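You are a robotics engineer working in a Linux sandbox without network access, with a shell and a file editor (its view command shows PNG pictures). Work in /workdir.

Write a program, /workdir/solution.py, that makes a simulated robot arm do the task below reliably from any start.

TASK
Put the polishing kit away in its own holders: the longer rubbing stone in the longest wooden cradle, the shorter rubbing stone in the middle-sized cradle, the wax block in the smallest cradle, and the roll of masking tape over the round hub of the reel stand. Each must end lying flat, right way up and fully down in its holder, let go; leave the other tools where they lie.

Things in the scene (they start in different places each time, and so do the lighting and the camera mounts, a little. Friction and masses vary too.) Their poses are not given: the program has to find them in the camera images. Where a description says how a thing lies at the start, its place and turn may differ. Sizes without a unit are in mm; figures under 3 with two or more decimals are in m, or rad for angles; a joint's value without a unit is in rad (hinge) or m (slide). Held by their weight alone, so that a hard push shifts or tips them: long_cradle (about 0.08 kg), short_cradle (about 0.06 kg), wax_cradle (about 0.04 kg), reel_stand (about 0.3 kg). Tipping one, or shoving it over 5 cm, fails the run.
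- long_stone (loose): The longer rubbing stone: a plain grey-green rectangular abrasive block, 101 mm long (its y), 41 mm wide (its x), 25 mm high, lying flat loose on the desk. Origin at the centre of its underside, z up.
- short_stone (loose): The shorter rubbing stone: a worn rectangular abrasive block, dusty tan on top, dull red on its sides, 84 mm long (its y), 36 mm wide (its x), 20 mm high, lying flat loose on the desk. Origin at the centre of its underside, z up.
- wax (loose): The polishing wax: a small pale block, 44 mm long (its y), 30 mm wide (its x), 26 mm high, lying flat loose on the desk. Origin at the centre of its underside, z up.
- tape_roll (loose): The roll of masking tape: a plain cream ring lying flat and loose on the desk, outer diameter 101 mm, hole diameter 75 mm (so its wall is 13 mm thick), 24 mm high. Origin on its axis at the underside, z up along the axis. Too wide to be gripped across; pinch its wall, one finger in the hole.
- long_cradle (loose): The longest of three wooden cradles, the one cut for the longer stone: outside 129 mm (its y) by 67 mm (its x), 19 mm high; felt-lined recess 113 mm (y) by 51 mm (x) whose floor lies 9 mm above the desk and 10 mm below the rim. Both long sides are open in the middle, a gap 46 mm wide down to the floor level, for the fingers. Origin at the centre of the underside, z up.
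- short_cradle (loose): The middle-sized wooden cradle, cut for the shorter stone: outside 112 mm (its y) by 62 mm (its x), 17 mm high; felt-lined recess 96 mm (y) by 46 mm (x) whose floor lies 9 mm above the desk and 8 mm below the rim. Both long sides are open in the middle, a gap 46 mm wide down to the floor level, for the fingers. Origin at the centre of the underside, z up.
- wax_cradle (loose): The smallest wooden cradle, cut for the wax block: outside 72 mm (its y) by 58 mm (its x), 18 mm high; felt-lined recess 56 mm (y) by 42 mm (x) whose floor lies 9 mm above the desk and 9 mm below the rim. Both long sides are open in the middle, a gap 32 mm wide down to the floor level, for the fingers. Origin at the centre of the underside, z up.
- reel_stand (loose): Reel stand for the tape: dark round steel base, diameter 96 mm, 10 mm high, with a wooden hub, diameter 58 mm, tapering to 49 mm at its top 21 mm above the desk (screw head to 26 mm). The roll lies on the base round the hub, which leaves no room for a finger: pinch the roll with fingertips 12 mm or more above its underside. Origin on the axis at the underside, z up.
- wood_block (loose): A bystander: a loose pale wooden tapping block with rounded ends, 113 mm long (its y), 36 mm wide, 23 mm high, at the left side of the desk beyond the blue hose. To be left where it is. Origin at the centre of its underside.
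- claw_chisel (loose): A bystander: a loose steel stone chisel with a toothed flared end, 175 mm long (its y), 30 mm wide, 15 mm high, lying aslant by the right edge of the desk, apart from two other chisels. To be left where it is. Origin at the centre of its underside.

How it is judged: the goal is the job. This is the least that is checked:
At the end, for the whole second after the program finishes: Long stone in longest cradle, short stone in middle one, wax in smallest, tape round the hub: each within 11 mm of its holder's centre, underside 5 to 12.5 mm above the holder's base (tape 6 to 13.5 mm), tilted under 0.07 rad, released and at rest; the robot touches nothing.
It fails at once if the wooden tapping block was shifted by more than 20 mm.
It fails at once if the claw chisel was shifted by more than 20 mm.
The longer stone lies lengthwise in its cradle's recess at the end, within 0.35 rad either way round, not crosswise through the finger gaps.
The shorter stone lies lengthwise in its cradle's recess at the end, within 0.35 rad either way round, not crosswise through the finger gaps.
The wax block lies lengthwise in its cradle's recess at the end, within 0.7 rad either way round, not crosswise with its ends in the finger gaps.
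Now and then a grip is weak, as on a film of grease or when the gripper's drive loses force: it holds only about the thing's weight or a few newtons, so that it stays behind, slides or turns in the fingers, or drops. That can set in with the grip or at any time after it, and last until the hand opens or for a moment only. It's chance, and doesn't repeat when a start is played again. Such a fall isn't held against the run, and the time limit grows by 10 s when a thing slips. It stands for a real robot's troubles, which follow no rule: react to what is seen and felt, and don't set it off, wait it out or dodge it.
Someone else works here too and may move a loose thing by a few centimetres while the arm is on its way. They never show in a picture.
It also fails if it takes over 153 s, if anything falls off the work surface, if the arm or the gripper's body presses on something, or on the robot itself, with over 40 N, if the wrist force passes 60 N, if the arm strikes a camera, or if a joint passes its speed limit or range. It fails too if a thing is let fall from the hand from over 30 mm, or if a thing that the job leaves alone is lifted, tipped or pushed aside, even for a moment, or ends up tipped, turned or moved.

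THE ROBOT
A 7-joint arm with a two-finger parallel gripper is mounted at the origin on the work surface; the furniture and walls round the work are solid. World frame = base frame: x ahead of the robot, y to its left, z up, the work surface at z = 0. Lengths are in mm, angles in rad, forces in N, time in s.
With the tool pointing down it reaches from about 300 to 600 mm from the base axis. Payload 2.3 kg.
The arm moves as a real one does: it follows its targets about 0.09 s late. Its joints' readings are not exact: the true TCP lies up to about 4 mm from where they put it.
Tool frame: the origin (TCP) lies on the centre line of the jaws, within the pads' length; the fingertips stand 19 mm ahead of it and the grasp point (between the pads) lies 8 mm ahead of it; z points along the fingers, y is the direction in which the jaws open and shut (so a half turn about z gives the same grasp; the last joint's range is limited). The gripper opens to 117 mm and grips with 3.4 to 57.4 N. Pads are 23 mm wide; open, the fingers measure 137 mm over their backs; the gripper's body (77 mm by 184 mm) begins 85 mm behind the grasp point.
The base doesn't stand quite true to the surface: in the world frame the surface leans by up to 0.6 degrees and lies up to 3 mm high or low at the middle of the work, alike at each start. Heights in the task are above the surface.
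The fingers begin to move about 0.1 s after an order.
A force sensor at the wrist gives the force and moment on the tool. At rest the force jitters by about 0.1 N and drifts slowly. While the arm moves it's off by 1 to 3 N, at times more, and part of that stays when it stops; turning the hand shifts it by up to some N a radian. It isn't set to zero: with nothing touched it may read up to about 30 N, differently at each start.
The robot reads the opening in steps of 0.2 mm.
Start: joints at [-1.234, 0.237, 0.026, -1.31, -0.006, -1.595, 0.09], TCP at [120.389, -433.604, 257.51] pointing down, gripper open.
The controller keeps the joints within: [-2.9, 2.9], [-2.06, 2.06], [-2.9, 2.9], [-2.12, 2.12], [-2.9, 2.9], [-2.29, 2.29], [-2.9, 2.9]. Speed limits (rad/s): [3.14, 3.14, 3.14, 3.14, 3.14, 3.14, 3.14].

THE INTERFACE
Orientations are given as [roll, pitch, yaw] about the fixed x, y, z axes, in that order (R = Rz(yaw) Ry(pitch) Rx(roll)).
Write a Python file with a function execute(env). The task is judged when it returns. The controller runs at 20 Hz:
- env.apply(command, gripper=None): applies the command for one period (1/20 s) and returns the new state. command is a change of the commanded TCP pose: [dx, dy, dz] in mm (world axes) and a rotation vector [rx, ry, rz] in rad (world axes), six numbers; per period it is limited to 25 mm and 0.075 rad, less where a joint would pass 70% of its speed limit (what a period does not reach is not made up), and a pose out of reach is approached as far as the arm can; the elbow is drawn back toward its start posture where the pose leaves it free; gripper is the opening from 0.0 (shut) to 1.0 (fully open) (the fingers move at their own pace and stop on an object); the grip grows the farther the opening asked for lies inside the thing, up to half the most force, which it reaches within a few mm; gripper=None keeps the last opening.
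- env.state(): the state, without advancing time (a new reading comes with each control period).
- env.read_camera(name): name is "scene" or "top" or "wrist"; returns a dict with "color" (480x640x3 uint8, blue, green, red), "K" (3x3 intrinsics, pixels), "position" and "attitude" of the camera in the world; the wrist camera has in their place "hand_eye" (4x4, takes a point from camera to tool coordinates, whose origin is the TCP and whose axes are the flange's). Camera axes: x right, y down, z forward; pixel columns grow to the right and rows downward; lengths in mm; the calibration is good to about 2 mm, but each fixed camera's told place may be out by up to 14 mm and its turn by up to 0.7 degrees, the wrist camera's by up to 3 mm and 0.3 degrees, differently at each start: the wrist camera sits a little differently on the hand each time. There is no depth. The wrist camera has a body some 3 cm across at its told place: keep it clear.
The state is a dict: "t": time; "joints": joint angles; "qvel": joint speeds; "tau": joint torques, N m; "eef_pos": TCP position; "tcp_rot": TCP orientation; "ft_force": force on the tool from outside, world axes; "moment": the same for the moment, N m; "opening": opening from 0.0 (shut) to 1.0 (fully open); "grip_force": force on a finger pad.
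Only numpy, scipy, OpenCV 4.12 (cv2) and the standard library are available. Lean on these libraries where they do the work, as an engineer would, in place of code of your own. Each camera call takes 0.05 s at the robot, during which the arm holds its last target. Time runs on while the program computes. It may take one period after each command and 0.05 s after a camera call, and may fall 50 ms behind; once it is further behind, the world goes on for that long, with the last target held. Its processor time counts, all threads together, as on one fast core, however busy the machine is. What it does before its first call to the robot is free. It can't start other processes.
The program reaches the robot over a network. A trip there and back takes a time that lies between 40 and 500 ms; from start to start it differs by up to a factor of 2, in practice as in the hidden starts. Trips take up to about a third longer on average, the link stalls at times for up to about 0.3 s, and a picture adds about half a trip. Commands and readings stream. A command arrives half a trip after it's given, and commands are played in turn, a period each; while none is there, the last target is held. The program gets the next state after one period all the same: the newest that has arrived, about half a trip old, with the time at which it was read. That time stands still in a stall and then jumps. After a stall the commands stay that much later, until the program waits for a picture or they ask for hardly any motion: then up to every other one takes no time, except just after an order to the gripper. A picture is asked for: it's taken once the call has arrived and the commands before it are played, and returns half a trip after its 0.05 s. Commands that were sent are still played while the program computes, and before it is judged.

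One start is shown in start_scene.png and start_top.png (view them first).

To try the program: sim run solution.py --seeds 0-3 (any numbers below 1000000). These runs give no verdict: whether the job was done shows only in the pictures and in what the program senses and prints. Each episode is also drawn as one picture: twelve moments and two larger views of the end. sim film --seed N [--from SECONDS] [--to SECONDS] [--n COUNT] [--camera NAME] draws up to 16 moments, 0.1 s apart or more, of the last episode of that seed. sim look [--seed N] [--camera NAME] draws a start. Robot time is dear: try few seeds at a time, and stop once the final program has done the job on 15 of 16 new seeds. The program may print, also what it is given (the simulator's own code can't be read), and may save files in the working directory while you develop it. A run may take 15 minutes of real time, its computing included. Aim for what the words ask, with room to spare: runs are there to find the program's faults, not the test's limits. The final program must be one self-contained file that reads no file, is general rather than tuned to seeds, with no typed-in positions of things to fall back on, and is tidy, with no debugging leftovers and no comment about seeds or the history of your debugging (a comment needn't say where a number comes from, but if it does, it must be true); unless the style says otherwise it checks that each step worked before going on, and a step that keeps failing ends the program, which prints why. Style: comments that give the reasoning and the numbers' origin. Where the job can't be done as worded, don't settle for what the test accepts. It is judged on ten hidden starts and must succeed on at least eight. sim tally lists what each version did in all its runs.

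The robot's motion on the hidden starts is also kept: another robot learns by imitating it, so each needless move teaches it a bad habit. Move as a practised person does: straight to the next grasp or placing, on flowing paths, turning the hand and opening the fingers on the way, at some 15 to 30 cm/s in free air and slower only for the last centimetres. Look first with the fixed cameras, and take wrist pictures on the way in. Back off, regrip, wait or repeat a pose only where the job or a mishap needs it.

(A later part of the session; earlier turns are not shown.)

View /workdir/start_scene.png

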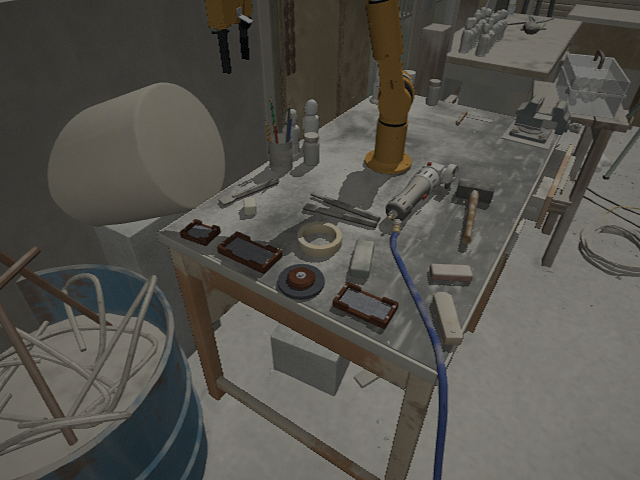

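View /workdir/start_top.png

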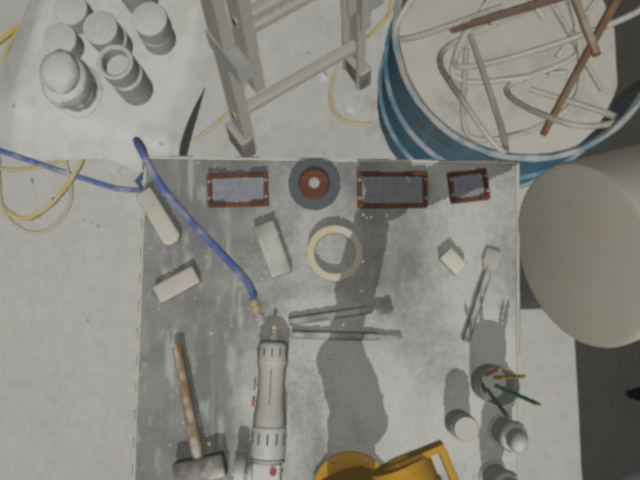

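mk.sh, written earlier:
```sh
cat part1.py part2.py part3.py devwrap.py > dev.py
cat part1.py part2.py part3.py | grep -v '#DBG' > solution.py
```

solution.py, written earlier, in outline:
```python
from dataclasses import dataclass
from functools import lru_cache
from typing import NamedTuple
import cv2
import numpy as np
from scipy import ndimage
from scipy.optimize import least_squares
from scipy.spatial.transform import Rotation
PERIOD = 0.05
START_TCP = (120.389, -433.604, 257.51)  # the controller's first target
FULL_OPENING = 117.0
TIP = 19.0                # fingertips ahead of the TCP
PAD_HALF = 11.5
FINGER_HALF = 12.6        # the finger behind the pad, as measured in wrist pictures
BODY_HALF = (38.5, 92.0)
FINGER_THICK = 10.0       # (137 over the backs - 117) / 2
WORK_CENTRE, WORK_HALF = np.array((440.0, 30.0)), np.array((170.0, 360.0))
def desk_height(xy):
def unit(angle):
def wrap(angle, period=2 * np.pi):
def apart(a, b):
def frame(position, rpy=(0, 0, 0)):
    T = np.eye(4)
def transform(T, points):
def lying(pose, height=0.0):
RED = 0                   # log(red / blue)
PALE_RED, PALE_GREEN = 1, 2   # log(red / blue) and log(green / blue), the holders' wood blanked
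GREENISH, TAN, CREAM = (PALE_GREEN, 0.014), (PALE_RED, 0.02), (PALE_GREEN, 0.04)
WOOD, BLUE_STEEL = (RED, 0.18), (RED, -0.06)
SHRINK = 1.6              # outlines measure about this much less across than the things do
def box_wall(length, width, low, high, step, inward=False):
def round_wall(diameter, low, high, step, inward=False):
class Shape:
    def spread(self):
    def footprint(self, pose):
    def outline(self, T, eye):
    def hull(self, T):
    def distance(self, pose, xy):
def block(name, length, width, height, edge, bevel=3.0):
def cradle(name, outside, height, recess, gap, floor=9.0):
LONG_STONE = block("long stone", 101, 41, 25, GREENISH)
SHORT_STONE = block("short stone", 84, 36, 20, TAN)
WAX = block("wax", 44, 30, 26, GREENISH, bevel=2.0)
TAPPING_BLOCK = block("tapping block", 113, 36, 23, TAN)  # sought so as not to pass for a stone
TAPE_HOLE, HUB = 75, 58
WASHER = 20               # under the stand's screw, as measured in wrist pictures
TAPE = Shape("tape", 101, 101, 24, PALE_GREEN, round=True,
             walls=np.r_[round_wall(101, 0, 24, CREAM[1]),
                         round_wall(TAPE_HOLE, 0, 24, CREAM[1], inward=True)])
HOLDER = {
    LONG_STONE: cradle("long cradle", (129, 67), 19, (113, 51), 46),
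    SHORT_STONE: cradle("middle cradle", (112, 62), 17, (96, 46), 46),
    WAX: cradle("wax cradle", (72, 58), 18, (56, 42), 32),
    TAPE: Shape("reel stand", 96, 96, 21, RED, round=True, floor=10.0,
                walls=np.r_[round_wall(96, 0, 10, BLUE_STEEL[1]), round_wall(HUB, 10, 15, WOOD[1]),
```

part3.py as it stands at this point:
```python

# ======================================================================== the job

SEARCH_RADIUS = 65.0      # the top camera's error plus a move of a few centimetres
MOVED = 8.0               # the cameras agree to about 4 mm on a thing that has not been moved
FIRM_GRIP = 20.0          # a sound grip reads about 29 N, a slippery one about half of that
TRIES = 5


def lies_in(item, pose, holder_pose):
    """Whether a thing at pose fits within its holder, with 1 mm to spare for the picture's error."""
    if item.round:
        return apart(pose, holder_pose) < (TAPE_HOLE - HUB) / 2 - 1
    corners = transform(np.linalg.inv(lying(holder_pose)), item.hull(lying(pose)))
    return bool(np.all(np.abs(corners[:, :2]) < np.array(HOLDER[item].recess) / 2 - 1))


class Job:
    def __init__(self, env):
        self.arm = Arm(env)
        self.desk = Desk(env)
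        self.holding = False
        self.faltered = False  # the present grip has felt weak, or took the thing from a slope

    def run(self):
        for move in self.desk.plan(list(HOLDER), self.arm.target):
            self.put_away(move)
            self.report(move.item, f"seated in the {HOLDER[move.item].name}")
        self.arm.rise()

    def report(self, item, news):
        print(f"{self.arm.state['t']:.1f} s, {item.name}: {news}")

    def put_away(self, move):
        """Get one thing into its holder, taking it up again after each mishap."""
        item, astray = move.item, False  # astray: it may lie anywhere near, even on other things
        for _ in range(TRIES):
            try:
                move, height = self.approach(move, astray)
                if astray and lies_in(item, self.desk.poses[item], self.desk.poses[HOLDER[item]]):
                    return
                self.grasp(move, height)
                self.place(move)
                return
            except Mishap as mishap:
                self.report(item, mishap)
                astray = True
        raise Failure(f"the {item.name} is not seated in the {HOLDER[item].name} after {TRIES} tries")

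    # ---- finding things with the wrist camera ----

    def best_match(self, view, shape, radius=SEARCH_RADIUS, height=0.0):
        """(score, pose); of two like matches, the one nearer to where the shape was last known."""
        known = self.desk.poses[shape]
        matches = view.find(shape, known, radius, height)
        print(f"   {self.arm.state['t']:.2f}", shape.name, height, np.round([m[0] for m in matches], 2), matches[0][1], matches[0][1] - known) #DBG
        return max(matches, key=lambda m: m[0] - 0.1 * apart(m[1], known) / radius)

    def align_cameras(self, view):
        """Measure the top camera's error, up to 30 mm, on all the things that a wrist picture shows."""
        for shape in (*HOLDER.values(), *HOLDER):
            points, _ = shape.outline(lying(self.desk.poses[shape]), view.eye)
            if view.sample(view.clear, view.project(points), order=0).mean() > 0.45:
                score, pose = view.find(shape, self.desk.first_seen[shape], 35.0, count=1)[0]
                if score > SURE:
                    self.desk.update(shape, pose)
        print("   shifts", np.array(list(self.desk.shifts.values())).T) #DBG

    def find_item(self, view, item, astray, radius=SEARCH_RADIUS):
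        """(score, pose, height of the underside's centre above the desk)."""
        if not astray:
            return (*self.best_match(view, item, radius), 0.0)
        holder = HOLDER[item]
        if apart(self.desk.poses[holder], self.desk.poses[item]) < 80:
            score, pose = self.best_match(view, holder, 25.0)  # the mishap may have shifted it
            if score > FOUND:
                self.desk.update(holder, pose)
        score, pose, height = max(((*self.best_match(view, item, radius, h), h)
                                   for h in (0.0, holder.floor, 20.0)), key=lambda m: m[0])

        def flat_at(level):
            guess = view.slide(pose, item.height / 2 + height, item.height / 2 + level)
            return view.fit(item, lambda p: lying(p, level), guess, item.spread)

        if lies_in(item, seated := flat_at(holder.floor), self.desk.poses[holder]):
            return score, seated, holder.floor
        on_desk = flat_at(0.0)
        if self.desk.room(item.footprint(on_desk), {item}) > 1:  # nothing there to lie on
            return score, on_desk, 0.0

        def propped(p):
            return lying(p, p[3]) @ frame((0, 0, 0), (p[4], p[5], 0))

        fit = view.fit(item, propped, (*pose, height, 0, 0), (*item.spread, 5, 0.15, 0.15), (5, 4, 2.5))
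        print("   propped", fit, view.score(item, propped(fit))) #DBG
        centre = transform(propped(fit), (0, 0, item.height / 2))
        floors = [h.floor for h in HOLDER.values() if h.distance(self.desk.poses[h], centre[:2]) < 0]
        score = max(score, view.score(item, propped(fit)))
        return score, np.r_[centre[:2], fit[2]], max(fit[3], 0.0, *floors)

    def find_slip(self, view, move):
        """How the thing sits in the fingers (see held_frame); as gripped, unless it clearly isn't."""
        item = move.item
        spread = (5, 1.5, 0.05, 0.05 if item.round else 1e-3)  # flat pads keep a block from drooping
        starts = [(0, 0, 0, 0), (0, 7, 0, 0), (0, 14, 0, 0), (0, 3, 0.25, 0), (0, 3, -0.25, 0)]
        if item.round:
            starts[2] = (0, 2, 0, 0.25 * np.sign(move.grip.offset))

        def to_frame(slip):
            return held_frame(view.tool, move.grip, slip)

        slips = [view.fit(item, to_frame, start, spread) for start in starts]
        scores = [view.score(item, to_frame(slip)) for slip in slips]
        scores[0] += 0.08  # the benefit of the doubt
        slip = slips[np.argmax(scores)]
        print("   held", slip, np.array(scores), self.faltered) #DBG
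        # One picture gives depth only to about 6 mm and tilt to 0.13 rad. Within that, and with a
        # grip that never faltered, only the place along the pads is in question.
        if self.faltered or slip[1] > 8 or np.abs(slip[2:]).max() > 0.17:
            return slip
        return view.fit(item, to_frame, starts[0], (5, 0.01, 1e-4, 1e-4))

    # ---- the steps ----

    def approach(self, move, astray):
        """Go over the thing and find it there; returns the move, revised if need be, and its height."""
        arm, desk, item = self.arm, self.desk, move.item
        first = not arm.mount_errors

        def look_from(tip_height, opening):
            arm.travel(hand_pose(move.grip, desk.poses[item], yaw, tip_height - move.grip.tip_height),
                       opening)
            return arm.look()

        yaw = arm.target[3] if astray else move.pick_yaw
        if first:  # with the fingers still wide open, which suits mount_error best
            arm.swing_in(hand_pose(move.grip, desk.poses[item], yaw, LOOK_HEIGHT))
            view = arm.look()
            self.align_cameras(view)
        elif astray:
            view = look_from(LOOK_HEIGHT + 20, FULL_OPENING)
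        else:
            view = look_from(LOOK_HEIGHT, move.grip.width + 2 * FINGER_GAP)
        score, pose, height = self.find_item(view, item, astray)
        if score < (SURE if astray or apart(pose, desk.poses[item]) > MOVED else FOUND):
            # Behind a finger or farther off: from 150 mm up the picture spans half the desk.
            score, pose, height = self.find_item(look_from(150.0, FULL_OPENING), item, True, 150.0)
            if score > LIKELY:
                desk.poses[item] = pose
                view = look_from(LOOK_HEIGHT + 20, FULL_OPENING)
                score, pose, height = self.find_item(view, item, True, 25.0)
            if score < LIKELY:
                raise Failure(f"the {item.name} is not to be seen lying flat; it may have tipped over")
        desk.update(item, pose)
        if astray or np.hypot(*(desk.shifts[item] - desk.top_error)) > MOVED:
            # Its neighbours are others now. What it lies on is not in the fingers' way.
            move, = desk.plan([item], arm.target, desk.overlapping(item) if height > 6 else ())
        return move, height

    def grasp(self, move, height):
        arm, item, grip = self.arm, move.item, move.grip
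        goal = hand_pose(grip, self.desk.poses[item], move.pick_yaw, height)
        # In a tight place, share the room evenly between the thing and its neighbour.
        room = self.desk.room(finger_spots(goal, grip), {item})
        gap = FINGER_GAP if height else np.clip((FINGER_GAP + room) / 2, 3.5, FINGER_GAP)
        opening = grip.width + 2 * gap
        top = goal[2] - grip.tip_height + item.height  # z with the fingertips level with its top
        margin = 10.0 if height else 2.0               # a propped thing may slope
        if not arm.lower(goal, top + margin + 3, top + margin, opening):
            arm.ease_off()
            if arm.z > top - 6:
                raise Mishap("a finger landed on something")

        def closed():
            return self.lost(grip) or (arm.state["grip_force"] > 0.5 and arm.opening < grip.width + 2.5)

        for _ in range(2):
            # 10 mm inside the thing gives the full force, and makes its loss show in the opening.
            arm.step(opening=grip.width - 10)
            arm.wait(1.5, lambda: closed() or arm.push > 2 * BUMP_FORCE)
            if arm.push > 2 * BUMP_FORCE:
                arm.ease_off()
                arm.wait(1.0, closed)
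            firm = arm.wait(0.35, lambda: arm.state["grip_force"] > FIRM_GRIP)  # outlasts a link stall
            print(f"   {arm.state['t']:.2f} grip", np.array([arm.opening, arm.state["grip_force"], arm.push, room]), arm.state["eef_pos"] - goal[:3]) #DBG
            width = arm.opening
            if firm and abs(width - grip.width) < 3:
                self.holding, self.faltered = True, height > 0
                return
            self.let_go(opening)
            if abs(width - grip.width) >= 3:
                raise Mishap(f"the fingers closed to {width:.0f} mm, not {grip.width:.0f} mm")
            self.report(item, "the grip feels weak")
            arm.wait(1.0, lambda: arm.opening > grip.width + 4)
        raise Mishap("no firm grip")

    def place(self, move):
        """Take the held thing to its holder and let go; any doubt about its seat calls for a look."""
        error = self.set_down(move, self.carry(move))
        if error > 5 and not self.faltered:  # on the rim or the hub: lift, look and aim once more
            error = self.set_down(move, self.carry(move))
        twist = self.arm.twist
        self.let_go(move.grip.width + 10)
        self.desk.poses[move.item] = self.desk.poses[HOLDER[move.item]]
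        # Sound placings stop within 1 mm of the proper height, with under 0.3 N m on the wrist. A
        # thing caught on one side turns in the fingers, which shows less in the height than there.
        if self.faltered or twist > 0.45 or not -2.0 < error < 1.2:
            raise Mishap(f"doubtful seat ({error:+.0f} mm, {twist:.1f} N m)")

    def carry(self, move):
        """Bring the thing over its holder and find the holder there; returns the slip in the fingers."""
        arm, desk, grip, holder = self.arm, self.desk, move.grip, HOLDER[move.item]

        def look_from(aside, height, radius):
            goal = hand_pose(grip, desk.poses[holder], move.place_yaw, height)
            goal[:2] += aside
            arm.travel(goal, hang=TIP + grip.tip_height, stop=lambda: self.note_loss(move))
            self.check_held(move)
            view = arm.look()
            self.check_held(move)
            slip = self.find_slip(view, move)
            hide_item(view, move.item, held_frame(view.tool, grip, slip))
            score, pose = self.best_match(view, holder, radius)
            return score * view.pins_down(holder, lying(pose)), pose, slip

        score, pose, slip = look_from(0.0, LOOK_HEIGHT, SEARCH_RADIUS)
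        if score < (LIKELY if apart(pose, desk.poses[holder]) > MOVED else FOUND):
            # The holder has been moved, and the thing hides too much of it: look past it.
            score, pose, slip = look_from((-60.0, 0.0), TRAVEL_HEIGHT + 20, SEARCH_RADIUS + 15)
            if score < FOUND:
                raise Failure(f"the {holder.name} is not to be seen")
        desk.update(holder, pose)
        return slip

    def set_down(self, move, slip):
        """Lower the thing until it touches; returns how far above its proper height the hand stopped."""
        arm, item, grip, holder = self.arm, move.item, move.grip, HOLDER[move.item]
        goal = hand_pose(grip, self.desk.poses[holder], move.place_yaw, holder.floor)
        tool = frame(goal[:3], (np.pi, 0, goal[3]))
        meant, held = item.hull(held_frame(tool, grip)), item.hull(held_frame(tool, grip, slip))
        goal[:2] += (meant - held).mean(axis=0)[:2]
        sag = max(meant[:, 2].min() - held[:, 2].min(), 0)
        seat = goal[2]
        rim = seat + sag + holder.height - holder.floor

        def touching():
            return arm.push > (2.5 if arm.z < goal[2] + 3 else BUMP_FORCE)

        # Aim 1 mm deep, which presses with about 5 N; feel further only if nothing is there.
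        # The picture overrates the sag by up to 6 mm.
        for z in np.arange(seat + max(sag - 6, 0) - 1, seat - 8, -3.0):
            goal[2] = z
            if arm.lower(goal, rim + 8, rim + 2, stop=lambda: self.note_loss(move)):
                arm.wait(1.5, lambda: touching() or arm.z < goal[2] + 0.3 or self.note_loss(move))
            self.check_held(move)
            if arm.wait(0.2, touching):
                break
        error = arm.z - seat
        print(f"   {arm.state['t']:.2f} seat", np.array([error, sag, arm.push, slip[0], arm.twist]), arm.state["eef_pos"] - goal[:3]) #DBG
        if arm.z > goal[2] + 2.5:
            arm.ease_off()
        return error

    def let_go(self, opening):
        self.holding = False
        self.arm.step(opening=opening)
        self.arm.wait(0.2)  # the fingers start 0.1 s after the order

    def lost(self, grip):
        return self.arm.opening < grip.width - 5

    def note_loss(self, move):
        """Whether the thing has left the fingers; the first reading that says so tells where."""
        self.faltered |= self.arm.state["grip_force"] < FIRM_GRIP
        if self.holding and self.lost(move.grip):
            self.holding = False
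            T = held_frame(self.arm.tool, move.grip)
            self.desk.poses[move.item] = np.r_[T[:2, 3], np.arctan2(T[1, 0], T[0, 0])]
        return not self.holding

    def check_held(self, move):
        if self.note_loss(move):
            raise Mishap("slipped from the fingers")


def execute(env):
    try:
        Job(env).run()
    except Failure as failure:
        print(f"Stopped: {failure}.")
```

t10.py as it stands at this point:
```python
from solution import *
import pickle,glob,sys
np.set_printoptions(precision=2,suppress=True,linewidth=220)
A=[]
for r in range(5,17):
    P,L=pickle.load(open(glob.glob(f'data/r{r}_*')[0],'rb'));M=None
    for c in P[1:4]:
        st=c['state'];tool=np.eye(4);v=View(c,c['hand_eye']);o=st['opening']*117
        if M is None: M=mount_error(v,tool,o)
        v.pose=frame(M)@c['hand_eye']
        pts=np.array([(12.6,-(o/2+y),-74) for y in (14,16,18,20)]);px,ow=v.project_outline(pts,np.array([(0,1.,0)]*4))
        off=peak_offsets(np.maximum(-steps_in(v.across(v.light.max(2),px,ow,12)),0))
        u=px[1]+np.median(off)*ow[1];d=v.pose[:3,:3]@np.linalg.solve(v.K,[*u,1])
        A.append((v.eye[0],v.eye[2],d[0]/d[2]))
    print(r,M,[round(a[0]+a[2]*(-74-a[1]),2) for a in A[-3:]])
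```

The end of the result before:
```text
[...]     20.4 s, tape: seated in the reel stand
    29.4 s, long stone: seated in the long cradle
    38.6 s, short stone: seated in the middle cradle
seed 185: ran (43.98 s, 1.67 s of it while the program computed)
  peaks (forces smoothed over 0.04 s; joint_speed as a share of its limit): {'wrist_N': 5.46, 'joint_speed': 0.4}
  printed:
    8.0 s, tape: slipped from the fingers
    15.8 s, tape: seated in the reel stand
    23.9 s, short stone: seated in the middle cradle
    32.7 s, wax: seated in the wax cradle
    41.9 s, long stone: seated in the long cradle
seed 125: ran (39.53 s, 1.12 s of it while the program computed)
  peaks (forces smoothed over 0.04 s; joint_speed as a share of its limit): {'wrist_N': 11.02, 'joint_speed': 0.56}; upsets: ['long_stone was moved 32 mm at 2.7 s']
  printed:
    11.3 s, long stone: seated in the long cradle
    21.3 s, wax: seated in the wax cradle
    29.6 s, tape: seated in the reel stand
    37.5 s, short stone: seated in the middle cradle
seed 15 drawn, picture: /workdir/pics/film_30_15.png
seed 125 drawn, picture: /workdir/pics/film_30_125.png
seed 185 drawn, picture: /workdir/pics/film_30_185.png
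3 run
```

```bash
cd /workdir; python3 - <<'E'
def rep(a,b):
    global s
    assert a in s,a
    s=s.replace(a,b)
s=open('part3.py').read()
a=s.index("    def align_cameras");b=s.index("    def find_item")
s=s[:a]+'''    def refresh(self, view, shapes):
        """Bring up to date those of the shapes on the desk that a wrist picture shows well."""
        for shape in shapes:
            points, _ = shape.outline(lying(self.desk.poses[shape]), view.eye)
            if view.sample(view.clear, view.project(points), order=0).mean() > 0.4:
                score, pose = view.find(shape, self.desk.poses[shape], 40.0, count=1)[0]
                if score > LIKELY and view.pins_down(shape, lying(pose)):
                    print("   refresh", shape.name, round(score, 2), pose - self.desk.poses[shape]) #DBG
                    self.desk.update(shape, pose)

'''+s[b:]
rep("            self.align_cameras(view)\n","            self.refresh(view, self.on_desk)  # measures the top camera's error, up to 30 mm\n")
rep('''        if astray or np.hypot(*(desk.shifts[item] - desk.top_error)) > MOVED:
            # Its neighbours are others now. What it lies on is not in the fingers' way.
''','''        if not first:
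            self.refresh(view, [other for other in self.on_desk if other is not item
                                and other.distance(desk.poses[other], pose[:2]) < item.width / 2 + 55])
        spots = finger_spots(hand_pose(move.grip, pose, move.pick_yaw, height), move.grip)
        if astray or desk.room(spots, {item}) < 5:
            # It or a neighbour has moved: choose anew. What it lies on is not in the fingers' way.
''')
rep("        self.holding = False\n        self.faltered","        self.on_desk = [*HOLDER.values(), *HOLDER]  # the holders, and the things not yet put away\n        self.holding = False\n        self.faltered")
rep("            self.put_away(move)\n","            self.put_away(move)\n            self.on_desk.remove(move.item)\n")
rep("        if not first:\n            self.refresh","        if not first:  # a neighbour within 55 mm may have been moved into a finger's way\n            self.refresh")
open('part3.py','w').write(s)
E
sh mk.sh; cat > t16.py <<'E'
from solution import *
import pickle,glob
np.set_printoptions(precision=2,suppress=True,linewidth=220)
n=0
for r in (8,9,10,11,21,22,23,24,25):
    P,L=pickle.load(open(glob.glob(f'data/r{r}_*')[0],'rb'))
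    class E:
        def read_camera(s,n): return s.c
        def state(s): return s.c['state']
        def apply(s,*a): return s.c['state']
    e=E();e.c=P[0];j=Job(e)
    for c in P[1:-3]:
        e.c=c;v=j.arm.look()
        if c['state']['grip_force']>1:
            j.on_desk=[s for s in j.on_desk if s not in HOLDER or abs(grips(s)[0].width-j.arm.opening)>2.1];continue
        for s in j.on_desk:
            b=j.desk.poses[s];j.refresh(v,[s]);n+=j.desk.poses[s] is not b
            if c is not P[1] and apart(b,j.desk.poses[s])>6: print(r,round(c['state']['t'],1),s.name,j.desk.poses[s]-b,round(v.score(s,lying(j.desk.poses[s])),2))
print(n)
E
python3 t16.py
```

```text
8 15.8 middle cradle [ 0.86 -6.87 -0.01] 0.77
8 15.8 long stone [-10.71  18.62  -0.  ] 0.85
11 14.4 long stone [ 6.39 -5.23 -0.01] 0.94
22 25.5 long stone [23.17 -7.65  0.02] 0.82
23 27.3 long stone [30.84 14.36 -0.01] 0.92
25 14.2 short stone [ 2.42 -7.77  0.01] 0.98
25 32.8 long stone [-20.4    9.59   0.02] 0.8
88
```

```bash
cd /workdir && sh mk.sh && wc -l solution.py && sim run solution.py --seeds 300-303 2>&1 | tail -80
```

```bash
cd /workdir && cat solution.py | head -620
```

```text
1140 solution.py
seed 300: ran (38.2 s, 1.36 s of it while the program computed)
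  peaks (forces smoothed over 0.04 s; joint_speed as a share of its limit): {'wrist_N': 5.17, 'joint_speed': 0.51}; upsets: ['long_stone was moved 15 mm at 3.6 s']
  printed:
    10.4 s, short stone: seated in the middle cradle
    18.8 s, long stone: seated in the long cradle
    27.4 s, tape: seated in the reel stand
    36.0 s, wax: seated in the wax cradle
seed 301: ran (38.57 s, 1.22 s of it while the program computed)
  peaks (forces smoothed over 0.04 s; joint_speed as a share of its limit): {'wrist_N': 5.13, 'joint_speed': 0.43}; upsets: ['long_stone was moved 23 mm at 2.9 s']
  printed:
    10.5 s, tape: seated in the reel stand
    18.2 s, long stone: seated in the long cradle
    27.6 s, short stone: seated in the middle cradle
    36.5 s, wax: seated in the wax cradle
seed 302: ran (42.03 s, 1.73 s of it while the program computed)
  peaks (forces smoothed over 0.04 s; joint_speed as a share of its limit): {'wrist_N': 5.95, 'joint_speed': 0.41}; upsets: ['long_stone was moved 35 mm at 13.4 s']
  printed:
    12.4 s, wax: seated in the wax cradle
    20.6 s, tape: seated in the reel stand
    29.0 s, short stone: seated in the middle cradle
    39.9 s, long stone: seated in the long cradle
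seed 303: ran (46.53 s, 1.47 s of it while the program computed)
  peaks (forces smoothed over 0.04 s; joint_speed as a share of its limit): {'wrist_N': 8.95, 'joint_speed': 0.44}
  printed:
    12.1 s, short stone: seated in the middle cradle
    22.4 s, wax: seated in the wax cradle
    26.8 s, tape: slipped from the fingers
    34.7 s, tape: seated in the reel stand
    44.3 s, long stone: seated in the long cradle
seed 300 drawn, picture: /workdir/pics/film_34_300.png
seed 301 drawn, picture: /workdir/pics/film_34_301.png
seed 302 drawn, picture: /workdir/pics/film_34_302.png
seed 303 drawn, picture: /workdir/pics/film_34_303.png
4 run
```

```text
"""Put the polishing kit away: two stones and the wax in their cradles, the tape on its stand.

One picture from the top camera finds all the things and fixes the order of work. Each
thing then gets one wrist picture just before the grasp and one just before the placing;
the second also shows how it sits in the fingers. The opening tells whether it is held,
the height and the wrist moment at touchdown whether it is seated. After a slip or a
doubtful touchdown the wrist camera looks for the thing, which is taken up again if need be.

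Things are found by their outlines. The pale blocks are as bright as the dusty desk and
the hand throws hard shadows on them, so the outlines are sought mainly in colour ratios,
which neither dust nor shadow changes. Units: mm, rad, N, s.
"""
from dataclasses import dataclass
from functools import lru_cache
from typing import NamedTuple

import cv2
import numpy as np
from scipy import ndimage
from scipy.optimize import least_squares
from scipy.spatial.transform import Rotation

cv2.setNumThreads(1)  # the time of all threads counts, so more of them only cost

# ---- The robot, from the task sheet ----
PERIOD = 0.05
START_TCP = (120.389, -433.604, 257.51)  # the controller's first target
FULL_OPENING = 117.0
TIP = 19.0                # fingertips ahead of the TCP
PAD_HALF = 11.5
FINGER_HALF = 12.6        # the finger behind the pad, as measured in wrist pictures
BODY_HALF = (38.5, 92.0)
FINGER_THICK = 10.0       # (137 over the backs - 117) / 2

# The part of the desk that the arm can reach: its centre and half its size.
WORK_CENTRE, WORK_HALF = np.array((440.0, 30.0)), np.array((170.0, 360.0))


def desk_height(xy):
    """The desk's plane, which is alike at each start: fitted to five fingertip touches."""
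    return -1.25 + 0.0066 * (xy[0] - 450.0) - 0.0066 * xy[1]


def unit(angle):
    return np.array([np.cos(angle), np.sin(angle)]).T


def wrap(angle, period=2 * np.pi):
    return (angle + period / 2) % period - period / 2


def apart(a, b):
    """Level distance between two poses."""
    return np.hypot(a[0] - b[0], a[1] - b[1])


def frame(position, rpy=(0, 0, 0)):
    """4x4 transform from a position and [roll, pitch, yaw]."""
    T = np.eye(4)
    T[:3, :3] = Rotation.from_euler("xyz", rpy).as_matrix()
    T[:3, 3] = position
    return T


def transform(T, points):
    return np.asarray(points) @ T[:3, :3].T + T[:3, 3]


def lying(pose, height=0.0):
    """Frame of a thing lying flat at pose = (x, y, heading of its long axis)."""
    return frame((pose[0], pose[1], desk_height(pose) + height), (0, 0, pose[2]))


# ======================================================================== shapes

# A colour edge is (ratio, step): which log ratio shows it, and the step in that ratio,
# inside minus outside, that counts as clear: a third or so of what sample pictures show.
RED = 0                   # log(red / blue)
PALE_RED, PALE_GREEN = 1, 2   # log(red / blue) and log(green / blue), the holders' wood blanked
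GREENISH, TAN, CREAM = (PALE_GREEN, 0.014), (PALE_RED, 0.02), (PALE_GREEN, 0.04)
WOOD, BLUE_STEEL = (RED, 0.18), (RED, -0.06)
SHRINK = 1.6              # outlines measure about this much less across than the things do


def box_wall(length, width, low, high, step, inward=False):
    """Points round a rectangular wall, as rows (x, y, normal x, normal y, low, high, step).

    The ends get nearly as many points as the sides: it is the ends that tell a short
    block from a part of a longer one.
    """
    rows, sign = [], -1 if inward else 1
    length, width = length - SHRINK, width - SHRINK
    for side in (-1, 1):
        rows += [(x, side * width / 2, 0, side * sign, low, high, step)
                 for x in np.linspace(-1, 1, 12) * (length / 2 - 6)]
        rows += [(side * length / 2, y, side * sign, 0, low, high, step)
                 for y in np.linspace(-1, 1, 9) * (width / 2 - 6)]
    return np.array(rows)


def round_wall(diameter, low, high, step, inward=False):
    radial = unit(np.linspace(0, 2 * np.pi, 36, endpoint=False))
    return np.c_[radial * (diameter - SHRINK / 2) / 2, -radial if inward else radial,
                 np.tile((low, high, step), (len(radial), 1))]


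@dataclass(eq=False)
class Shape:
    """A thing's size and walls; x is its long axis, the origin the centre of its underside."""
    name: str
    length: float
    width: float
    height: float
    ratio: int
    walls: np.ndarray
    round: bool = False
    plain: bool = False   # blocks: the top is one plain face
    floor: float = 0.0    # holders: the height at which their thing lies
    recess: tuple = None  # cradles: its length and width

    @property
    def spread(self):
        """How freely a fit may change (x, y, heading); a round thing has no heading."""
        return 10, 10, 1e-3 if self.round else 0.2

    def footprint(self, pose):
        return transform(lying(pose), self.walls[:, :3] * (1, 1, 0))[:, :2]

    def outline(self, T, eye):
        """World points and tangents of the outline seen from eye.

        A wall that faces the eye ends at its foot, one that faces away at its top.
        """
        xy, normal = self.walls[:, :2], self.walls[:, 2:4]
        local_eye = (eye - T[:3, 3]) @ T[:3, :3]
        facing = np.sum((local_eye[:2] - xy) * normal, axis=1) > 0
        points = np.c_[xy, np.where(facing, self.walls[:, 4], self.walls[:, 5])]
        tangents = np.c_[-normal[:, 1], normal[:, 0], np.zeros(len(xy))]
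        return transform(T, points), tangents @ T[:3, :3].T

    def hull(self, T):
        """World points that enclose the thing."""
        rim = (unit(np.linspace(0, 2 * np.pi, 24)) if self.round
               else np.array([(1, 1), (1, -1), (-1, 1), (-1, -1)]))
        rim = rim * (self.length / 2, self.width / 2)
        return transform(T, [(*xy, z) for xy in rim for z in (0, self.height)])

    def distance(self, pose, xy):
        """How far points lie outside the footprint (negative: inside)."""
        offset = np.asarray(xy) - pose[:2]
        if self.round:
            return np.linalg.norm(offset, axis=-1) - self.length / 2
        return np.maximum(np.abs(offset @ unit(pose[2])) - self.length / 2,
                          np.abs(offset @ unit(pose[2] + np.pi / 2)) - self.width / 2)


def block(name, length, width, height, edge, bevel=3.0):
    """Its edges are rounded, so the outline runs about bevel mm off the top and the foot."""
    return Shape(name, length, width, height, edge[0],
                 box_wall(length, width, bevel, height - bevel, edge[1]), plain=True)


def cradle(name, outside, height, recess, gap, floor=9.0):
    walls = np.r_[box_wall(*outside, 1.0, height - 1.0, WOOD[1]),
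                  box_wall(*recess, floor, height - 1.0, WOOD[1], inward=True)]
    walls[np.abs(walls[:, 0]) < gap / 2, 5] = floor  # the finger gaps
    return Shape(name, *outside, height, RED, walls, floor=floor, recess=recess)


# Sizes from the task sheet.
LONG_STONE = block("long stone", 101, 41, 25, GREENISH)
SHORT_STONE = block("short stone", 84, 36, 20, TAN)
WAX = block("wax", 44, 30, 26, GREENISH, bevel=2.0)
TAPPING_BLOCK = block("tapping block", 113, 36, 23, TAN)  # sought so as not to pass for a stone
TAPE_HOLE, HUB = 75, 58
WASHER = 20               # under the stand's screw, as measured in wrist pictures
TAPE = Shape("tape", 101, 101, 24, PALE_GREEN, round=True,
             walls=np.r_[round_wall(101, 0, 24, CREAM[1]),
                         round_wall(TAPE_HOLE, 0, 24, CREAM[1], inward=True)])
HOLDER = {
    LONG_STONE: cradle("long cradle", (129, 67), 19, (113, 51), 46),
    SHORT_STONE: cradle("middle cradle", (112, 62), 17, (96, 46), 46),
    WAX: cradle("wax cradle", (72, 58), 18, (56, 42), 32),
    TAPE: Shape("reel stand", 96, 96, 21, RED, round=True, floor=10.0,
                walls=np.r_[round_wall(96, 0, 10, BLUE_STEEL[1]), round_wall(HUB, 10, 15, WOOD[1]),
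                            round_wall(WASHER, 22, 22, WOOD[1], inward=True)]),
}


# ======================================================================== seeing

BRIGHTNESS_STEP = 0.12    # a clear step in log brightness
BRIGHTNESS_SHARE = 0.3    # brightness edges count less than colour edges: shadows have them too
UNSEEN_SUPPORT = 0.3      # a hidden point: more than a missing edge, less than a found one
# A thing in full view scores 0.8 to 1, a holder half hidden by the held thing about 0.7, and
# stray edges mostly under 0.6. The less a match was expected, the more it must score.
FOUND, LIKELY, SURE = 0.5, 0.63, 0.72


def undo_highlights():
    """Table from pixel value to light. The cameras squeeze values above about 212, which
    washes colours out; the curve is fitted to the desk's colour in bright pictures."""
    value = np.arange(256, dtype=np.float32)
    return np.where(value > 212, 212 - 50 * np.log(1 - (value - 212) / 50), value) + 4


class View:
    """A picture with its camera's pose, ready for outline matching."""

    def __init__(self, shot, pose, tool=None):
        self.K, self.pose = np.asarray(shot["K"]), pose
        self.tool = tool      # wrist pictures: the tool's frame
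        self.light = cv2.GaussianBlur(cv2.LUT(shot["color"], undo_highlights()), (0, 0), 0.8)
        blue, green, red = cv2.split(cv2.log(self.light))
        self.brightness = green
        # Ratios count from those of the grey desk, which takes out the lamps' colour.
        desk = self.desk_pixels()
        red, green = (r - np.median(self.sample(r, desk)) for r in (red - blue, green - blue))
        # Wood is far warmer than any pale thing, so it would reverse the step at such a thing's
        # edge. It measures 0.8 in red, or half that through haze. From the yellowish things it
        # differs in hue; from the short stone's red sides (0.3) only in strength.
        strong, brown = (cv2.dilate(wood.astype(np.uint8), np.ones((5, 5)))
                         for wood in (red > 0.37, (red > 0.16) & (green < 0.5 * red)))
        # What is cooler than the desk (felt, hose, overexposed spots) says nothing about pale things.
        self.ratios = (red, np.maximum(red, 0) * (1 - strong), np.maximum(green, 0) * (1 - brown))
        self.clear = np.zeros(green.shape, np.uint8)  # 1 where nothing is known to be in the way
        self.clear[3:-3, 3:-3] = 1

    @property
    def eye(self):
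        return self.pose[:3, 3]

    def project(self, points):
        pixels = (points - self.eye) @ self.pose[:3, :3] @ self.K.T
        return pixels[..., :2] / pixels[..., 2:]

    def desk_pixels(self):
        """A grid of pixels over the part of the work area that is in the picture."""
        xy = WORK_CENTRE + WORK_HALF * np.mgrid[-0.9:0.9:40j, -0.9:0.9:80j].reshape(2, -1).T
        pixels = self.project(np.c_[xy, np.zeros(len(xy))])
        return pixels[np.all((pixels > 0) & (pixels < self.brightness.shape[::-1]), axis=1)]

    def project_outline(self, points, tangents):
        """Pixels of outline points, and the outward directions there."""
        pixels = self.project(points)
        along = self.project(points + tangents) - pixels
        along /= np.linalg.norm(along, axis=1, keepdims=True)
        return pixels, np.c_[-along[:, 1], along[:, 0]]

    def slide(self, pose, height, new_height):
        """The pose on the same line of sight at another height above the desk."""
        depth = self.eye[2] - desk_height(pose)
        scale = (depth - new_height) / (depth - height)
        return np.r_[self.eye[:2] + scale * (pose[:2] - self.eye[:2]), pose[2]]

    @staticmethod
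    def sample(image, pixels, order=1):
        return ndimage.map_coordinates(image, (pixels[..., 1], pixels[..., 0]), order=order)

    def hide(self, points, margin):
        """Mark what lies behind a convex body as unseen; margin in pixels."""
        hull = cv2.convexHull(np.round(self.project(points)).astype(np.int32))
        cv2.fillConvexPoly(self.clear, hull, 0)
        cv2.polylines(self.clear, [hull], True, 0, 2 * margin)

    def from_above(self, image, corner, size, cell, z):
        """Resample onto the plane z; columns run along world x, rows along world y."""
        plane = np.c_[(cell, 0, 0), (0, cell, 0), np.r_[corner, z] - self.eye]
        return cv2.warpPerspective(image, self.K @ self.pose[:3, :3].T @ plane, tuple(size),
                                   flags=cv2.INTER_LINEAR | cv2.WARP_INVERSE_MAP)

    def across(self, image, pixels, outward, reach, order=1):
        """A row of values through each outline point, from reach pixels inside to reach outside."""
        offsets = np.arange(-reach, reach + 1)
        return self.sample(image, pixels[:, None] + offsets[:, None] * outward[:, None], order)

    def edges(self, shape, T, reach):
        """Colour and brightness steps across a shape's outline, in units of a clear step."""
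        pixels, outward = self.project_outline(*shape.outline(T, self.eye))
        colour, bright = (steps_in(self.across(image, pixels, outward, reach + 2))
                          for image in (self.ratios[shape.ratio], self.brightness))
        seen = self.across(self.clear, pixels, outward, reach, order=0) > 0
        return pixels, outward, colour / shape.walls[:, 6:], np.abs(bright) / BRIGHTNESS_STEP, seen

    def score(self, shape, T):
        """How much of the outline the picture bears out: about 0 to 1."""
        _, _, colour, bright, seen = self.edges(shape, T, 1)
        support = (1 - BRIGHTNESS_SHARE) * np.tanh(colour) + BRIGHTNESS_SHARE * np.tanh(bright)
        # Hidden points count a little, and as doubtful: a mere glimpse could be anything.
        seen = seen[:, 1]
        score = np.average(np.where(seen, support.max(axis=1), UNSEEN_SUPPORT),
                           weights=np.where(seen, 1.0, 0.4))
        return score * self.plainness(shape, T) if shape.plain else score

    def pins_down(self, shape, T):
        """Whether edges in two directions are seen; along one edge a fit could slide."""
        _, outward, colour, _, seen = self.edges(shape, T, 1)
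        outward = outward[seen[:, 1] & (colour.max(axis=1) > 0.6)]
        return np.linalg.eigvalsh(outward.T @ outward)[0] > 5

    def plainness(self, shape, T):
        """Share of a block's top face that has one pale colour: stray edges can mimic an outline."""
        grid = np.mgrid[-0.35:0.35:9j, -0.3:0.3:5j, 1:2].reshape(3, -1).T
        pixels = self.project(transform(T, grid * (shape.length, shape.width, shape.height)))
        pixels = pixels[self.sample(self.clear, pixels, order=0) > 0]
        if len(pixels) < 10:
            return 0.0
        colour = np.maximum(self.sample(self.ratios[RED], pixels), 0)
        return np.mean(np.abs(colour - min(np.median(colour), 0.3)) < 0.07)

    def fit(self, shape, to_frame, start, spread, reaches=(5.0, 2.5)):
        """Parameters of to_frame that lay the outline on the edges within reach (mm).

        spread is how far each parameter may stray from start for the price of one pixel.
        """
        params = start = np.array(start, float)
< truncated lines 317-318 >
...       T = to_frame(params)
            reach = max(2, round(reach * self.K[0, 0] / np.linalg.norm(T[:3, 3] - self.eye)))
            pixels, outward, colour, bright, seen = self.edges(shape, T, reach)
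            strength = (np.arcsinh(np.maximum(colour, 0)) + 0.5 * np.tanh(bright)) * seen
            targets = pixels + peak_offsets(strength)[:, None] * outward
            weight = np.clip(strength.max(axis=1) - 0.3, 0, 1) * seen[:, reach]

            def misfit(p):
                gaps = self.project(shape.outline(to_frame(p), self.eye)[0]) - targets
                return np.r_[weight * np.sum(gaps * outward, axis=1), (p - start) / spread]

            params = least_squares(misfit, params, loss="soft_l1", f_scale=0.7,
                                   x_scale=spread, max_nfev=6).x
        return params

    def candidates(self, shape, centre, radius, height, count):
        """The likeliest poses within radius (x, y) of centre, by trying all on a grid."""
        cell, directions = 2.5, 48
        half = np.ceil(np.broadcast_to(radius, 2) / cell).astype(int)
        border = int((np.hypot(shape.length, shape.width) / 2 + 25) / cell)
        z = desk_height(centre) + height + shape.height / 2
        grid = (centre - (half + border) * cell, 2 * (half + border) + 1, cell, z)
        seen = cv2.erode(self.from_above(self.clear, *grid), np.ones((3, 3))).astype(np.float32)

        def edge_field(image, step):
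            """Outward direction of each edge; its length levels off at 1 for clear ones."""
            flat = cv2.GaussianBlur(self.from_above(image, *grid), (0, 0), 0.5)
            dx, dy = (cv2.Sobel(flat, -1, *d, scale=-0.25 / step) for d in ((1, 0), (0, 1)))
            gain = seen / np.sqrt(dx * dx + dy * dy + 0.5)
            return dx * gain, dy * gain

        colour = {s: edge_field(self.ratios[shape.ratio], s) for s in set(shape.walls[:, 6])}
        bright = edge_field(self.brightness, BRIGHTNESS_STEP)

        @lru_cache(maxsize=None)
        def support(step, direction):
            c, s = unit(direction * 2 * np.pi / directions).astype(np.float32)
            along = c * colour[step][0] + s * colour[step][1]
            return ((1 - BRIGHTNESS_SHARE) * along * np.abs(along)
                    + BRIGHTNESS_SHARE * (c * bright[0] + s * bright[1]) ** 2
                    + UNSEEN_SUPPORT * (1 - seen))

        headings = np.zeros(1) if shape.round else np.linspace(0, np.pi, 24, endpoint=False)
        columns, rows = 2 * half + 1
        totals = np.zeros((len(headings), rows, columns), np.float32)
        for total, heading in zip(totals, headings):
            points, _ = shape.outline(lying((*centre, heading), height), self.eye)
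            rays = points - self.eye
            on_plane = self.eye[:2] + rays[:, :2] * (z - self.eye[2]) / rays[:, 2:]
            cells = np.clip(np.round((on_plane - centre) / cell), -border, border) + border
            facing = np.arctan2(shape.walls[:, 3], shape.walls[:, 2]) + heading
            facing = np.round(facing / (2 * np.pi) * directions).astype(int) % directions
            for (i, j), step, direction in zip(cells.astype(int), shape.walls[:, 6], facing):
                total += support(step, direction)[j:j + rows, i:i + columns]
        best = totals.max(axis=0)
        peaks = np.argwhere(best == ndimage.maximum_filter(best, 7))
        peaks = peaks[np.argsort(-best[tuple(peaks.T)])[:count]]
        return [np.r_[centre + (np.array((i, j)) - half) * cell, headings[totals[:, j, i].argmax()]]
                for j, i in peaks]

    def find(self, shape, centre, radius, height=0.0, count=3):
        """[(score, pose)] of a shape lying flat near centre, best first."""
        found = []
        for guess in self.candidates(shape, np.array(centre[:2], float), radius, height, count):
            pose = self.fit(shape, lambda p: lying(p, height), guess, shape.spread)
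            found.append((self.score(shape, lying(pose, height)), pose))
        return sorted(found, key=lambda match: -match[0])


def steps_in(rows):
    """Inside minus outside at each place of each row, over two pixels a side."""
    return (rows[:, :-4] + rows[:, 1:-3] - rows[:, 3:-1] - rows[:, 4:]) / 2


def peak_offsets(strength):
    """Where each row peaks, to a fraction of a pixel, counted from its middle."""
    offsets = np.arange(strength.shape[1]) - strength.shape[1] // 2
    # Of two like edges take the nearer one.
    peak = offsets[np.argmax(strength * (1 - 0.2 * (offsets / offsets[-1]) ** 2), axis=1)]
    weight = np.maximum(strength, 1e-3) ** 4 * (np.abs(offsets - peak[:, None]) <= 2)
    return weight @ offsets / weight.sum(axis=1)


def hide_hand(view, opening):
    """Mark what the fingers and the gripper's body cover in a wrist picture."""
    def box(xs, ys, zs):
        return transform(view.tool, [(x, y, z) for x in xs for y in ys for z in zs])

    # Carriage and body edges as measured in wrist pictures.
    across = (-FINGER_HALF, FINGER_HALF)
    for side in (-1, 1):
        pad, end = side * opening / 2, side * BODY_HALF[1]
        view.hide(box(across, (pad, pad + side * FINGER_THICK), (TIP, -74)), 4)
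        view.hide(box(across, (pad, end), (-74, -97)), 6)
    view.hide(box((21.5, -BODY_HALF[0]), (-BODY_HALF[1], BODY_HALF[1]), (-97,)), 8)


def hide_item(view, item, T):
    """Mark what a thing covers; the tape in sectors, as one can see through its hole."""
    if not item.round:
        view.hide(item.hull(T), 3)
        return
    radial = unit(np.linspace(0, 2 * np.pi, 25))
    for sector in zip(radial, radial[1:]):
        view.hide(transform(T, [(*(d / 2 * u), z) for u in sector for d in (TAPE_HOLE, item.length)
                                for z in (0, item.height)]), 3)


def mount_error(view, opening):
    """How far the wrist camera sits from its told place, in tool axes.

    That can be 3 mm, over half the play in a cradle. The black fingertips are in every
    picture and their place is known, so they serve as a calibration target.
    """
    tool, points, tangents = view.tool, [], []
    for side in (-1, 1):
        pad = side * opening / 2
        for u in np.linspace(0, 1, 8):
            points += [(16 * u - 8, pad, TIP),                        # end of the pad
                       (-PAD_HALF, pad, TIP - 5 - 20 * u),            # its far edge
                       (FINGER_HALF, pad + side * (5 + 3 * u), TIP)]  # near edge of the fingertip
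            tangents += [(-side, 0, 0), (0, 0, -side), (0, -side, 0)]
    points, tangents = transform(tool, points), np.array(tangents) @ tool[:3, :3].T
    light = view.light.max(axis=2)
    error = np.zeros(3)
    for reach in (12, 4, 0):
        pixels, outward = view.project_outline(points - tool[:3, :3] @ error, tangents)
        rows = view.across(light, pixels, outward, reach + 2)
        if reach:  # the step out of black; clipping takes out the edges on the finger and beyond it
            rows = np.clip(rows - rows.min(axis=1, keepdims=True), 12, 40)
            offsets = peak_offsets(np.maximum(-steps_in(rows), 0))
        else:      # finely: the share of black in the five pixels across the edge
            black = (rows[:, -1:] - rows) / np.maximum(rows[:, -1:] - rows[:, :1], 1)
            offsets = np.clip(black, 0, 1).sum(axis=1) - 2.5
        targets = pixels + offsets[:, None] * outward

        def misfit(e):
            gaps = view.project(points - tool[:3, :3] @ e) - targets
            return np.r_[np.sum(gaps * outward, axis=1), e / 10]

        error = least_squares(misfit, error, loss="soft_l1", f_scale=0.5).x
    return np.clip(error, -6, 6)


# ======================================================================== moving

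# A hand pose is (x, y, z, yaw) of the TCP, with the fingers pointing down.
TRAVEL_SPEED, CLIMB_SPEED = 270.0, 170.0  # within the 15 to 30 cm/s that the task asks for
TURN_SPEED = 1.3          # the controller clips at 1.5 rad/s, and what it clips is lost
# A touch is answered some 0.45 s late (a trip plus the arm's lag), and the arm pushes back
# with 4 to 6 N/mm (measured). This speed keeps an unexpected touch under the 60 N limit.
TOUCH_SPEED = 22.0
BUMP_FORCE = 6.0          # twice the force sensor's error in motion
TRAVEL_HEIGHT = 62.0      # of the lowest part: the hose rises to about 50 mm at its coupling
LOOK_HEIGHT = 50.0
CLEAR_HEIGHT = 38.0       # no sideways move below this: the wax in its cradle reaches 35 mm


class Failure(Exception):
    """The job cannot go on."""


class Mishap(Exception):
    """A step went wrong and can be tried again."""


def stroke(legs, ramp):
    """Step lengths, one a period, for legs of (distance, speed), eased over ramp seconds."""
    distances, speeds = np.array(legs, float).T
    times = np.r_[0, np.cumsum(np.abs(distances) / speeds)]
    ticks = np.linspace(0, times[-1], max(1, int(np.ceil(times[-1] / PERIOD))) + 1)
    ease = np.hanning(round(ramp / PERIOD) + 2)[1:-1]
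    return np.convolve(np.diff(np.interp(ticks, times, np.r_[0, np.cumsum(distances)])),
                       ease / ease.sum())


def sweep(change):
    """Steps (n, 4) of a level move and turn by change = (dx, dy, ignored, dyaw)."""
    duration = max(np.hypot(*change[:2]) / TRAVEL_SPEED, abs(change[3]) / TURN_SPEED, PERIOD)
    # Long ramps: after a sharp stop the joints' friction leaves the hand swaying by up to 5 mm.
    return np.outer(stroke([(1, 1 / duration)], min(0.7, 0.2 + 4 * duration)), change * (1, 1, 0, 1))


def plumb(legs, ramp=0.3):
    """Steps (n, 4) of a vertical move."""
    return np.outer(stroke(legs, ramp), (0, 0, 1, 0))


def blend(*parts):
    """Add up (first period, steps) parts; where they overlap, the path's corners round off."""
    steps = np.zeros((max(start + len(part) for start, part in parts), 4))
    for start, part in parts:
        steps[start:start + len(part)] += part
    return steps


def periods_until(steps, distance):
    """How many periods a vertical move takes to cover distance."""
    return int(np.searchsorted(np.cumsum(np.abs(steps[:, 2])), distance))


class Arm:
    """Streams paths to the robot, and keeps the commanded pose, as the readings come late."""

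    def __init__(self, env):
        self.env = env
        self.state = env.state()
        self.target = np.r_[START_TCP, self.state["tcp_rot"][2]]
        self.mount_errors = []  # the wrist camera's offset, as each picture with open fingers had it
        self.at_rest = self.state  # the reading at the last picture, to zero the force sensor by

    @property
    def tool(self):
        return frame(self.state["eef_pos"], self.state["tcp_rot"])

    @property
    def opening(self):
        return self.state["opening"] * FULL_OPENING

    @property
    def z(self):
        return self.state["eef_pos"][2]

    @property
    def push(self):
        """Upward force on the hand."""
        return self.state["ft_force"][2] - self.at_rest["ft_force"][2]

    @property
    def twist(self):
        """Size of the moment on the hand, N m."""
        return np.linalg.norm(self.state["moment"] - self.at_rest["moment"])

    def step(self, change=np.zeros(4), opening=None):
        self.target = self.target + change
        self.state = self.env.apply([*change[:3], 0, 0, change[3]],
                                    None if opening is None else opening / FULL_OPENING)

    def wait(self, seconds, until=lambda: False):
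        """Hold still until a condition is met; False if it wasn't in that time."""
        for _ in range(round(seconds / PERIOD)):
            if until():
                return True
            self.step()
        return until()

    def follow(self, steps, opening=None, opening_at=0, stop=lambda: False):
        """Play a path; False if stop cut it short."""
        for i, change in enumerate(steps):
            self.step(change, opening if i == opening_at else None)
            if stop():
                if np.any(change * (1, 1, 0, 1)):
                    for share in (0.8, 0.55, 0.3, 0.1):  # brake without a jolt
                        self.step(change * share * (1, 1, 0, 1))
                return False
        return True

    def travel(self, goal, opening=None, hang=TIP, stop=lambda: False):
        """Up, across and down to goal in one arc; hang is the lowest part's depth below the TCP."""
        z, level = self.target[2], desk_height(goal) + hang
        near = apart(goal, self.target) < 60
        top = max(z, goal[2], level + (LOOK_HEIGHT if near else TRAVEL_HEIGHT))
        up, down = plumb([(top - z, CLIMB_SPEED)]), plumb([(goal[2] - top, CLIMB_SPEED)], 0.5)
        across = sweep(goal - self.target)
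        clear = periods_until(up, level + CLEAR_HEIGHT - z)
        start = max(clear - 2, 0)  # the first two periods of a sweep cover under 2 mm
        # The sinking ends last, so that the arm has stopped swaying when the picture is taken.
        sink = max(start + len(across) + 2 - len(down), len(up) - 2)
        # The fingers are quicker than the arm: they get their order once well clear.
        return self.follow(blend((0, up), (start, across), (sink, down)), opening, clear + 3, stop)

    def swing_in(self, goal):
        """From the start pose to goal, staying high until over the open desk: the pencils
        beside the start stand 200 mm high, the stone drum beyond y = -350 even higher."""
        across = sweep(goal - self.target)
        down = plumb([(goal[2] - self.target[2], CLIMB_SPEED)], 0.5)
        path = self.target[:2] + np.cumsum(across[:, :2], axis=0)
        cramped = np.sum((path[:, 0] < 300) & (path[:, 1] < -130))
        self.follow(blend((0, across), (max(cramped, len(across) - len(down)), down)))

    def lower(self, goal, aligned_at, slow_from, opening=None, stop=lambda: False):
        """Curve down to goal: over it by z = aligned_at, at touch speed from z = slow_from."""
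        z = self.target[2]
        slow_from = np.clip(slow_from, goal[2], z)
        across = sweep(goal - self.target)
        shifted = np.abs(across).max() > 1e-3
        down = plumb([(slow_from - z, 0.6 * CLIMB_SPEED), (goal[2] - slow_from, TOUCH_SPEED)], 0.25)
        start = max(len(across) + 2 - periods_until(down, z - aligned_at), 0) if shifted else 0
        return self.follow(blend((0, across), (start, down)), opening,
                           stop=lambda: stop() or (self.push > BUMP_FORCE and self.z < z - 5))

    def rise(self):
        """Straight up, clear of everything."""
        climb = desk_height(self.target) + TIP + TRAVEL_HEIGHT - self.target[2]
        if climb > 0:
            self.follow(plumb([(climb, CLIMB_SPEED)]))

    def ease_off(self):
        """After a bump, take back the part of the descent that the arm could not make."""
        self.step(np.array([0, 0, np.clip(self.z - 0.5 - self.target[2], 0, 20), 0]))

    def look(self):
        """A wrist picture. It bears no time, so its pose is known only once the arm has arrived."""
```

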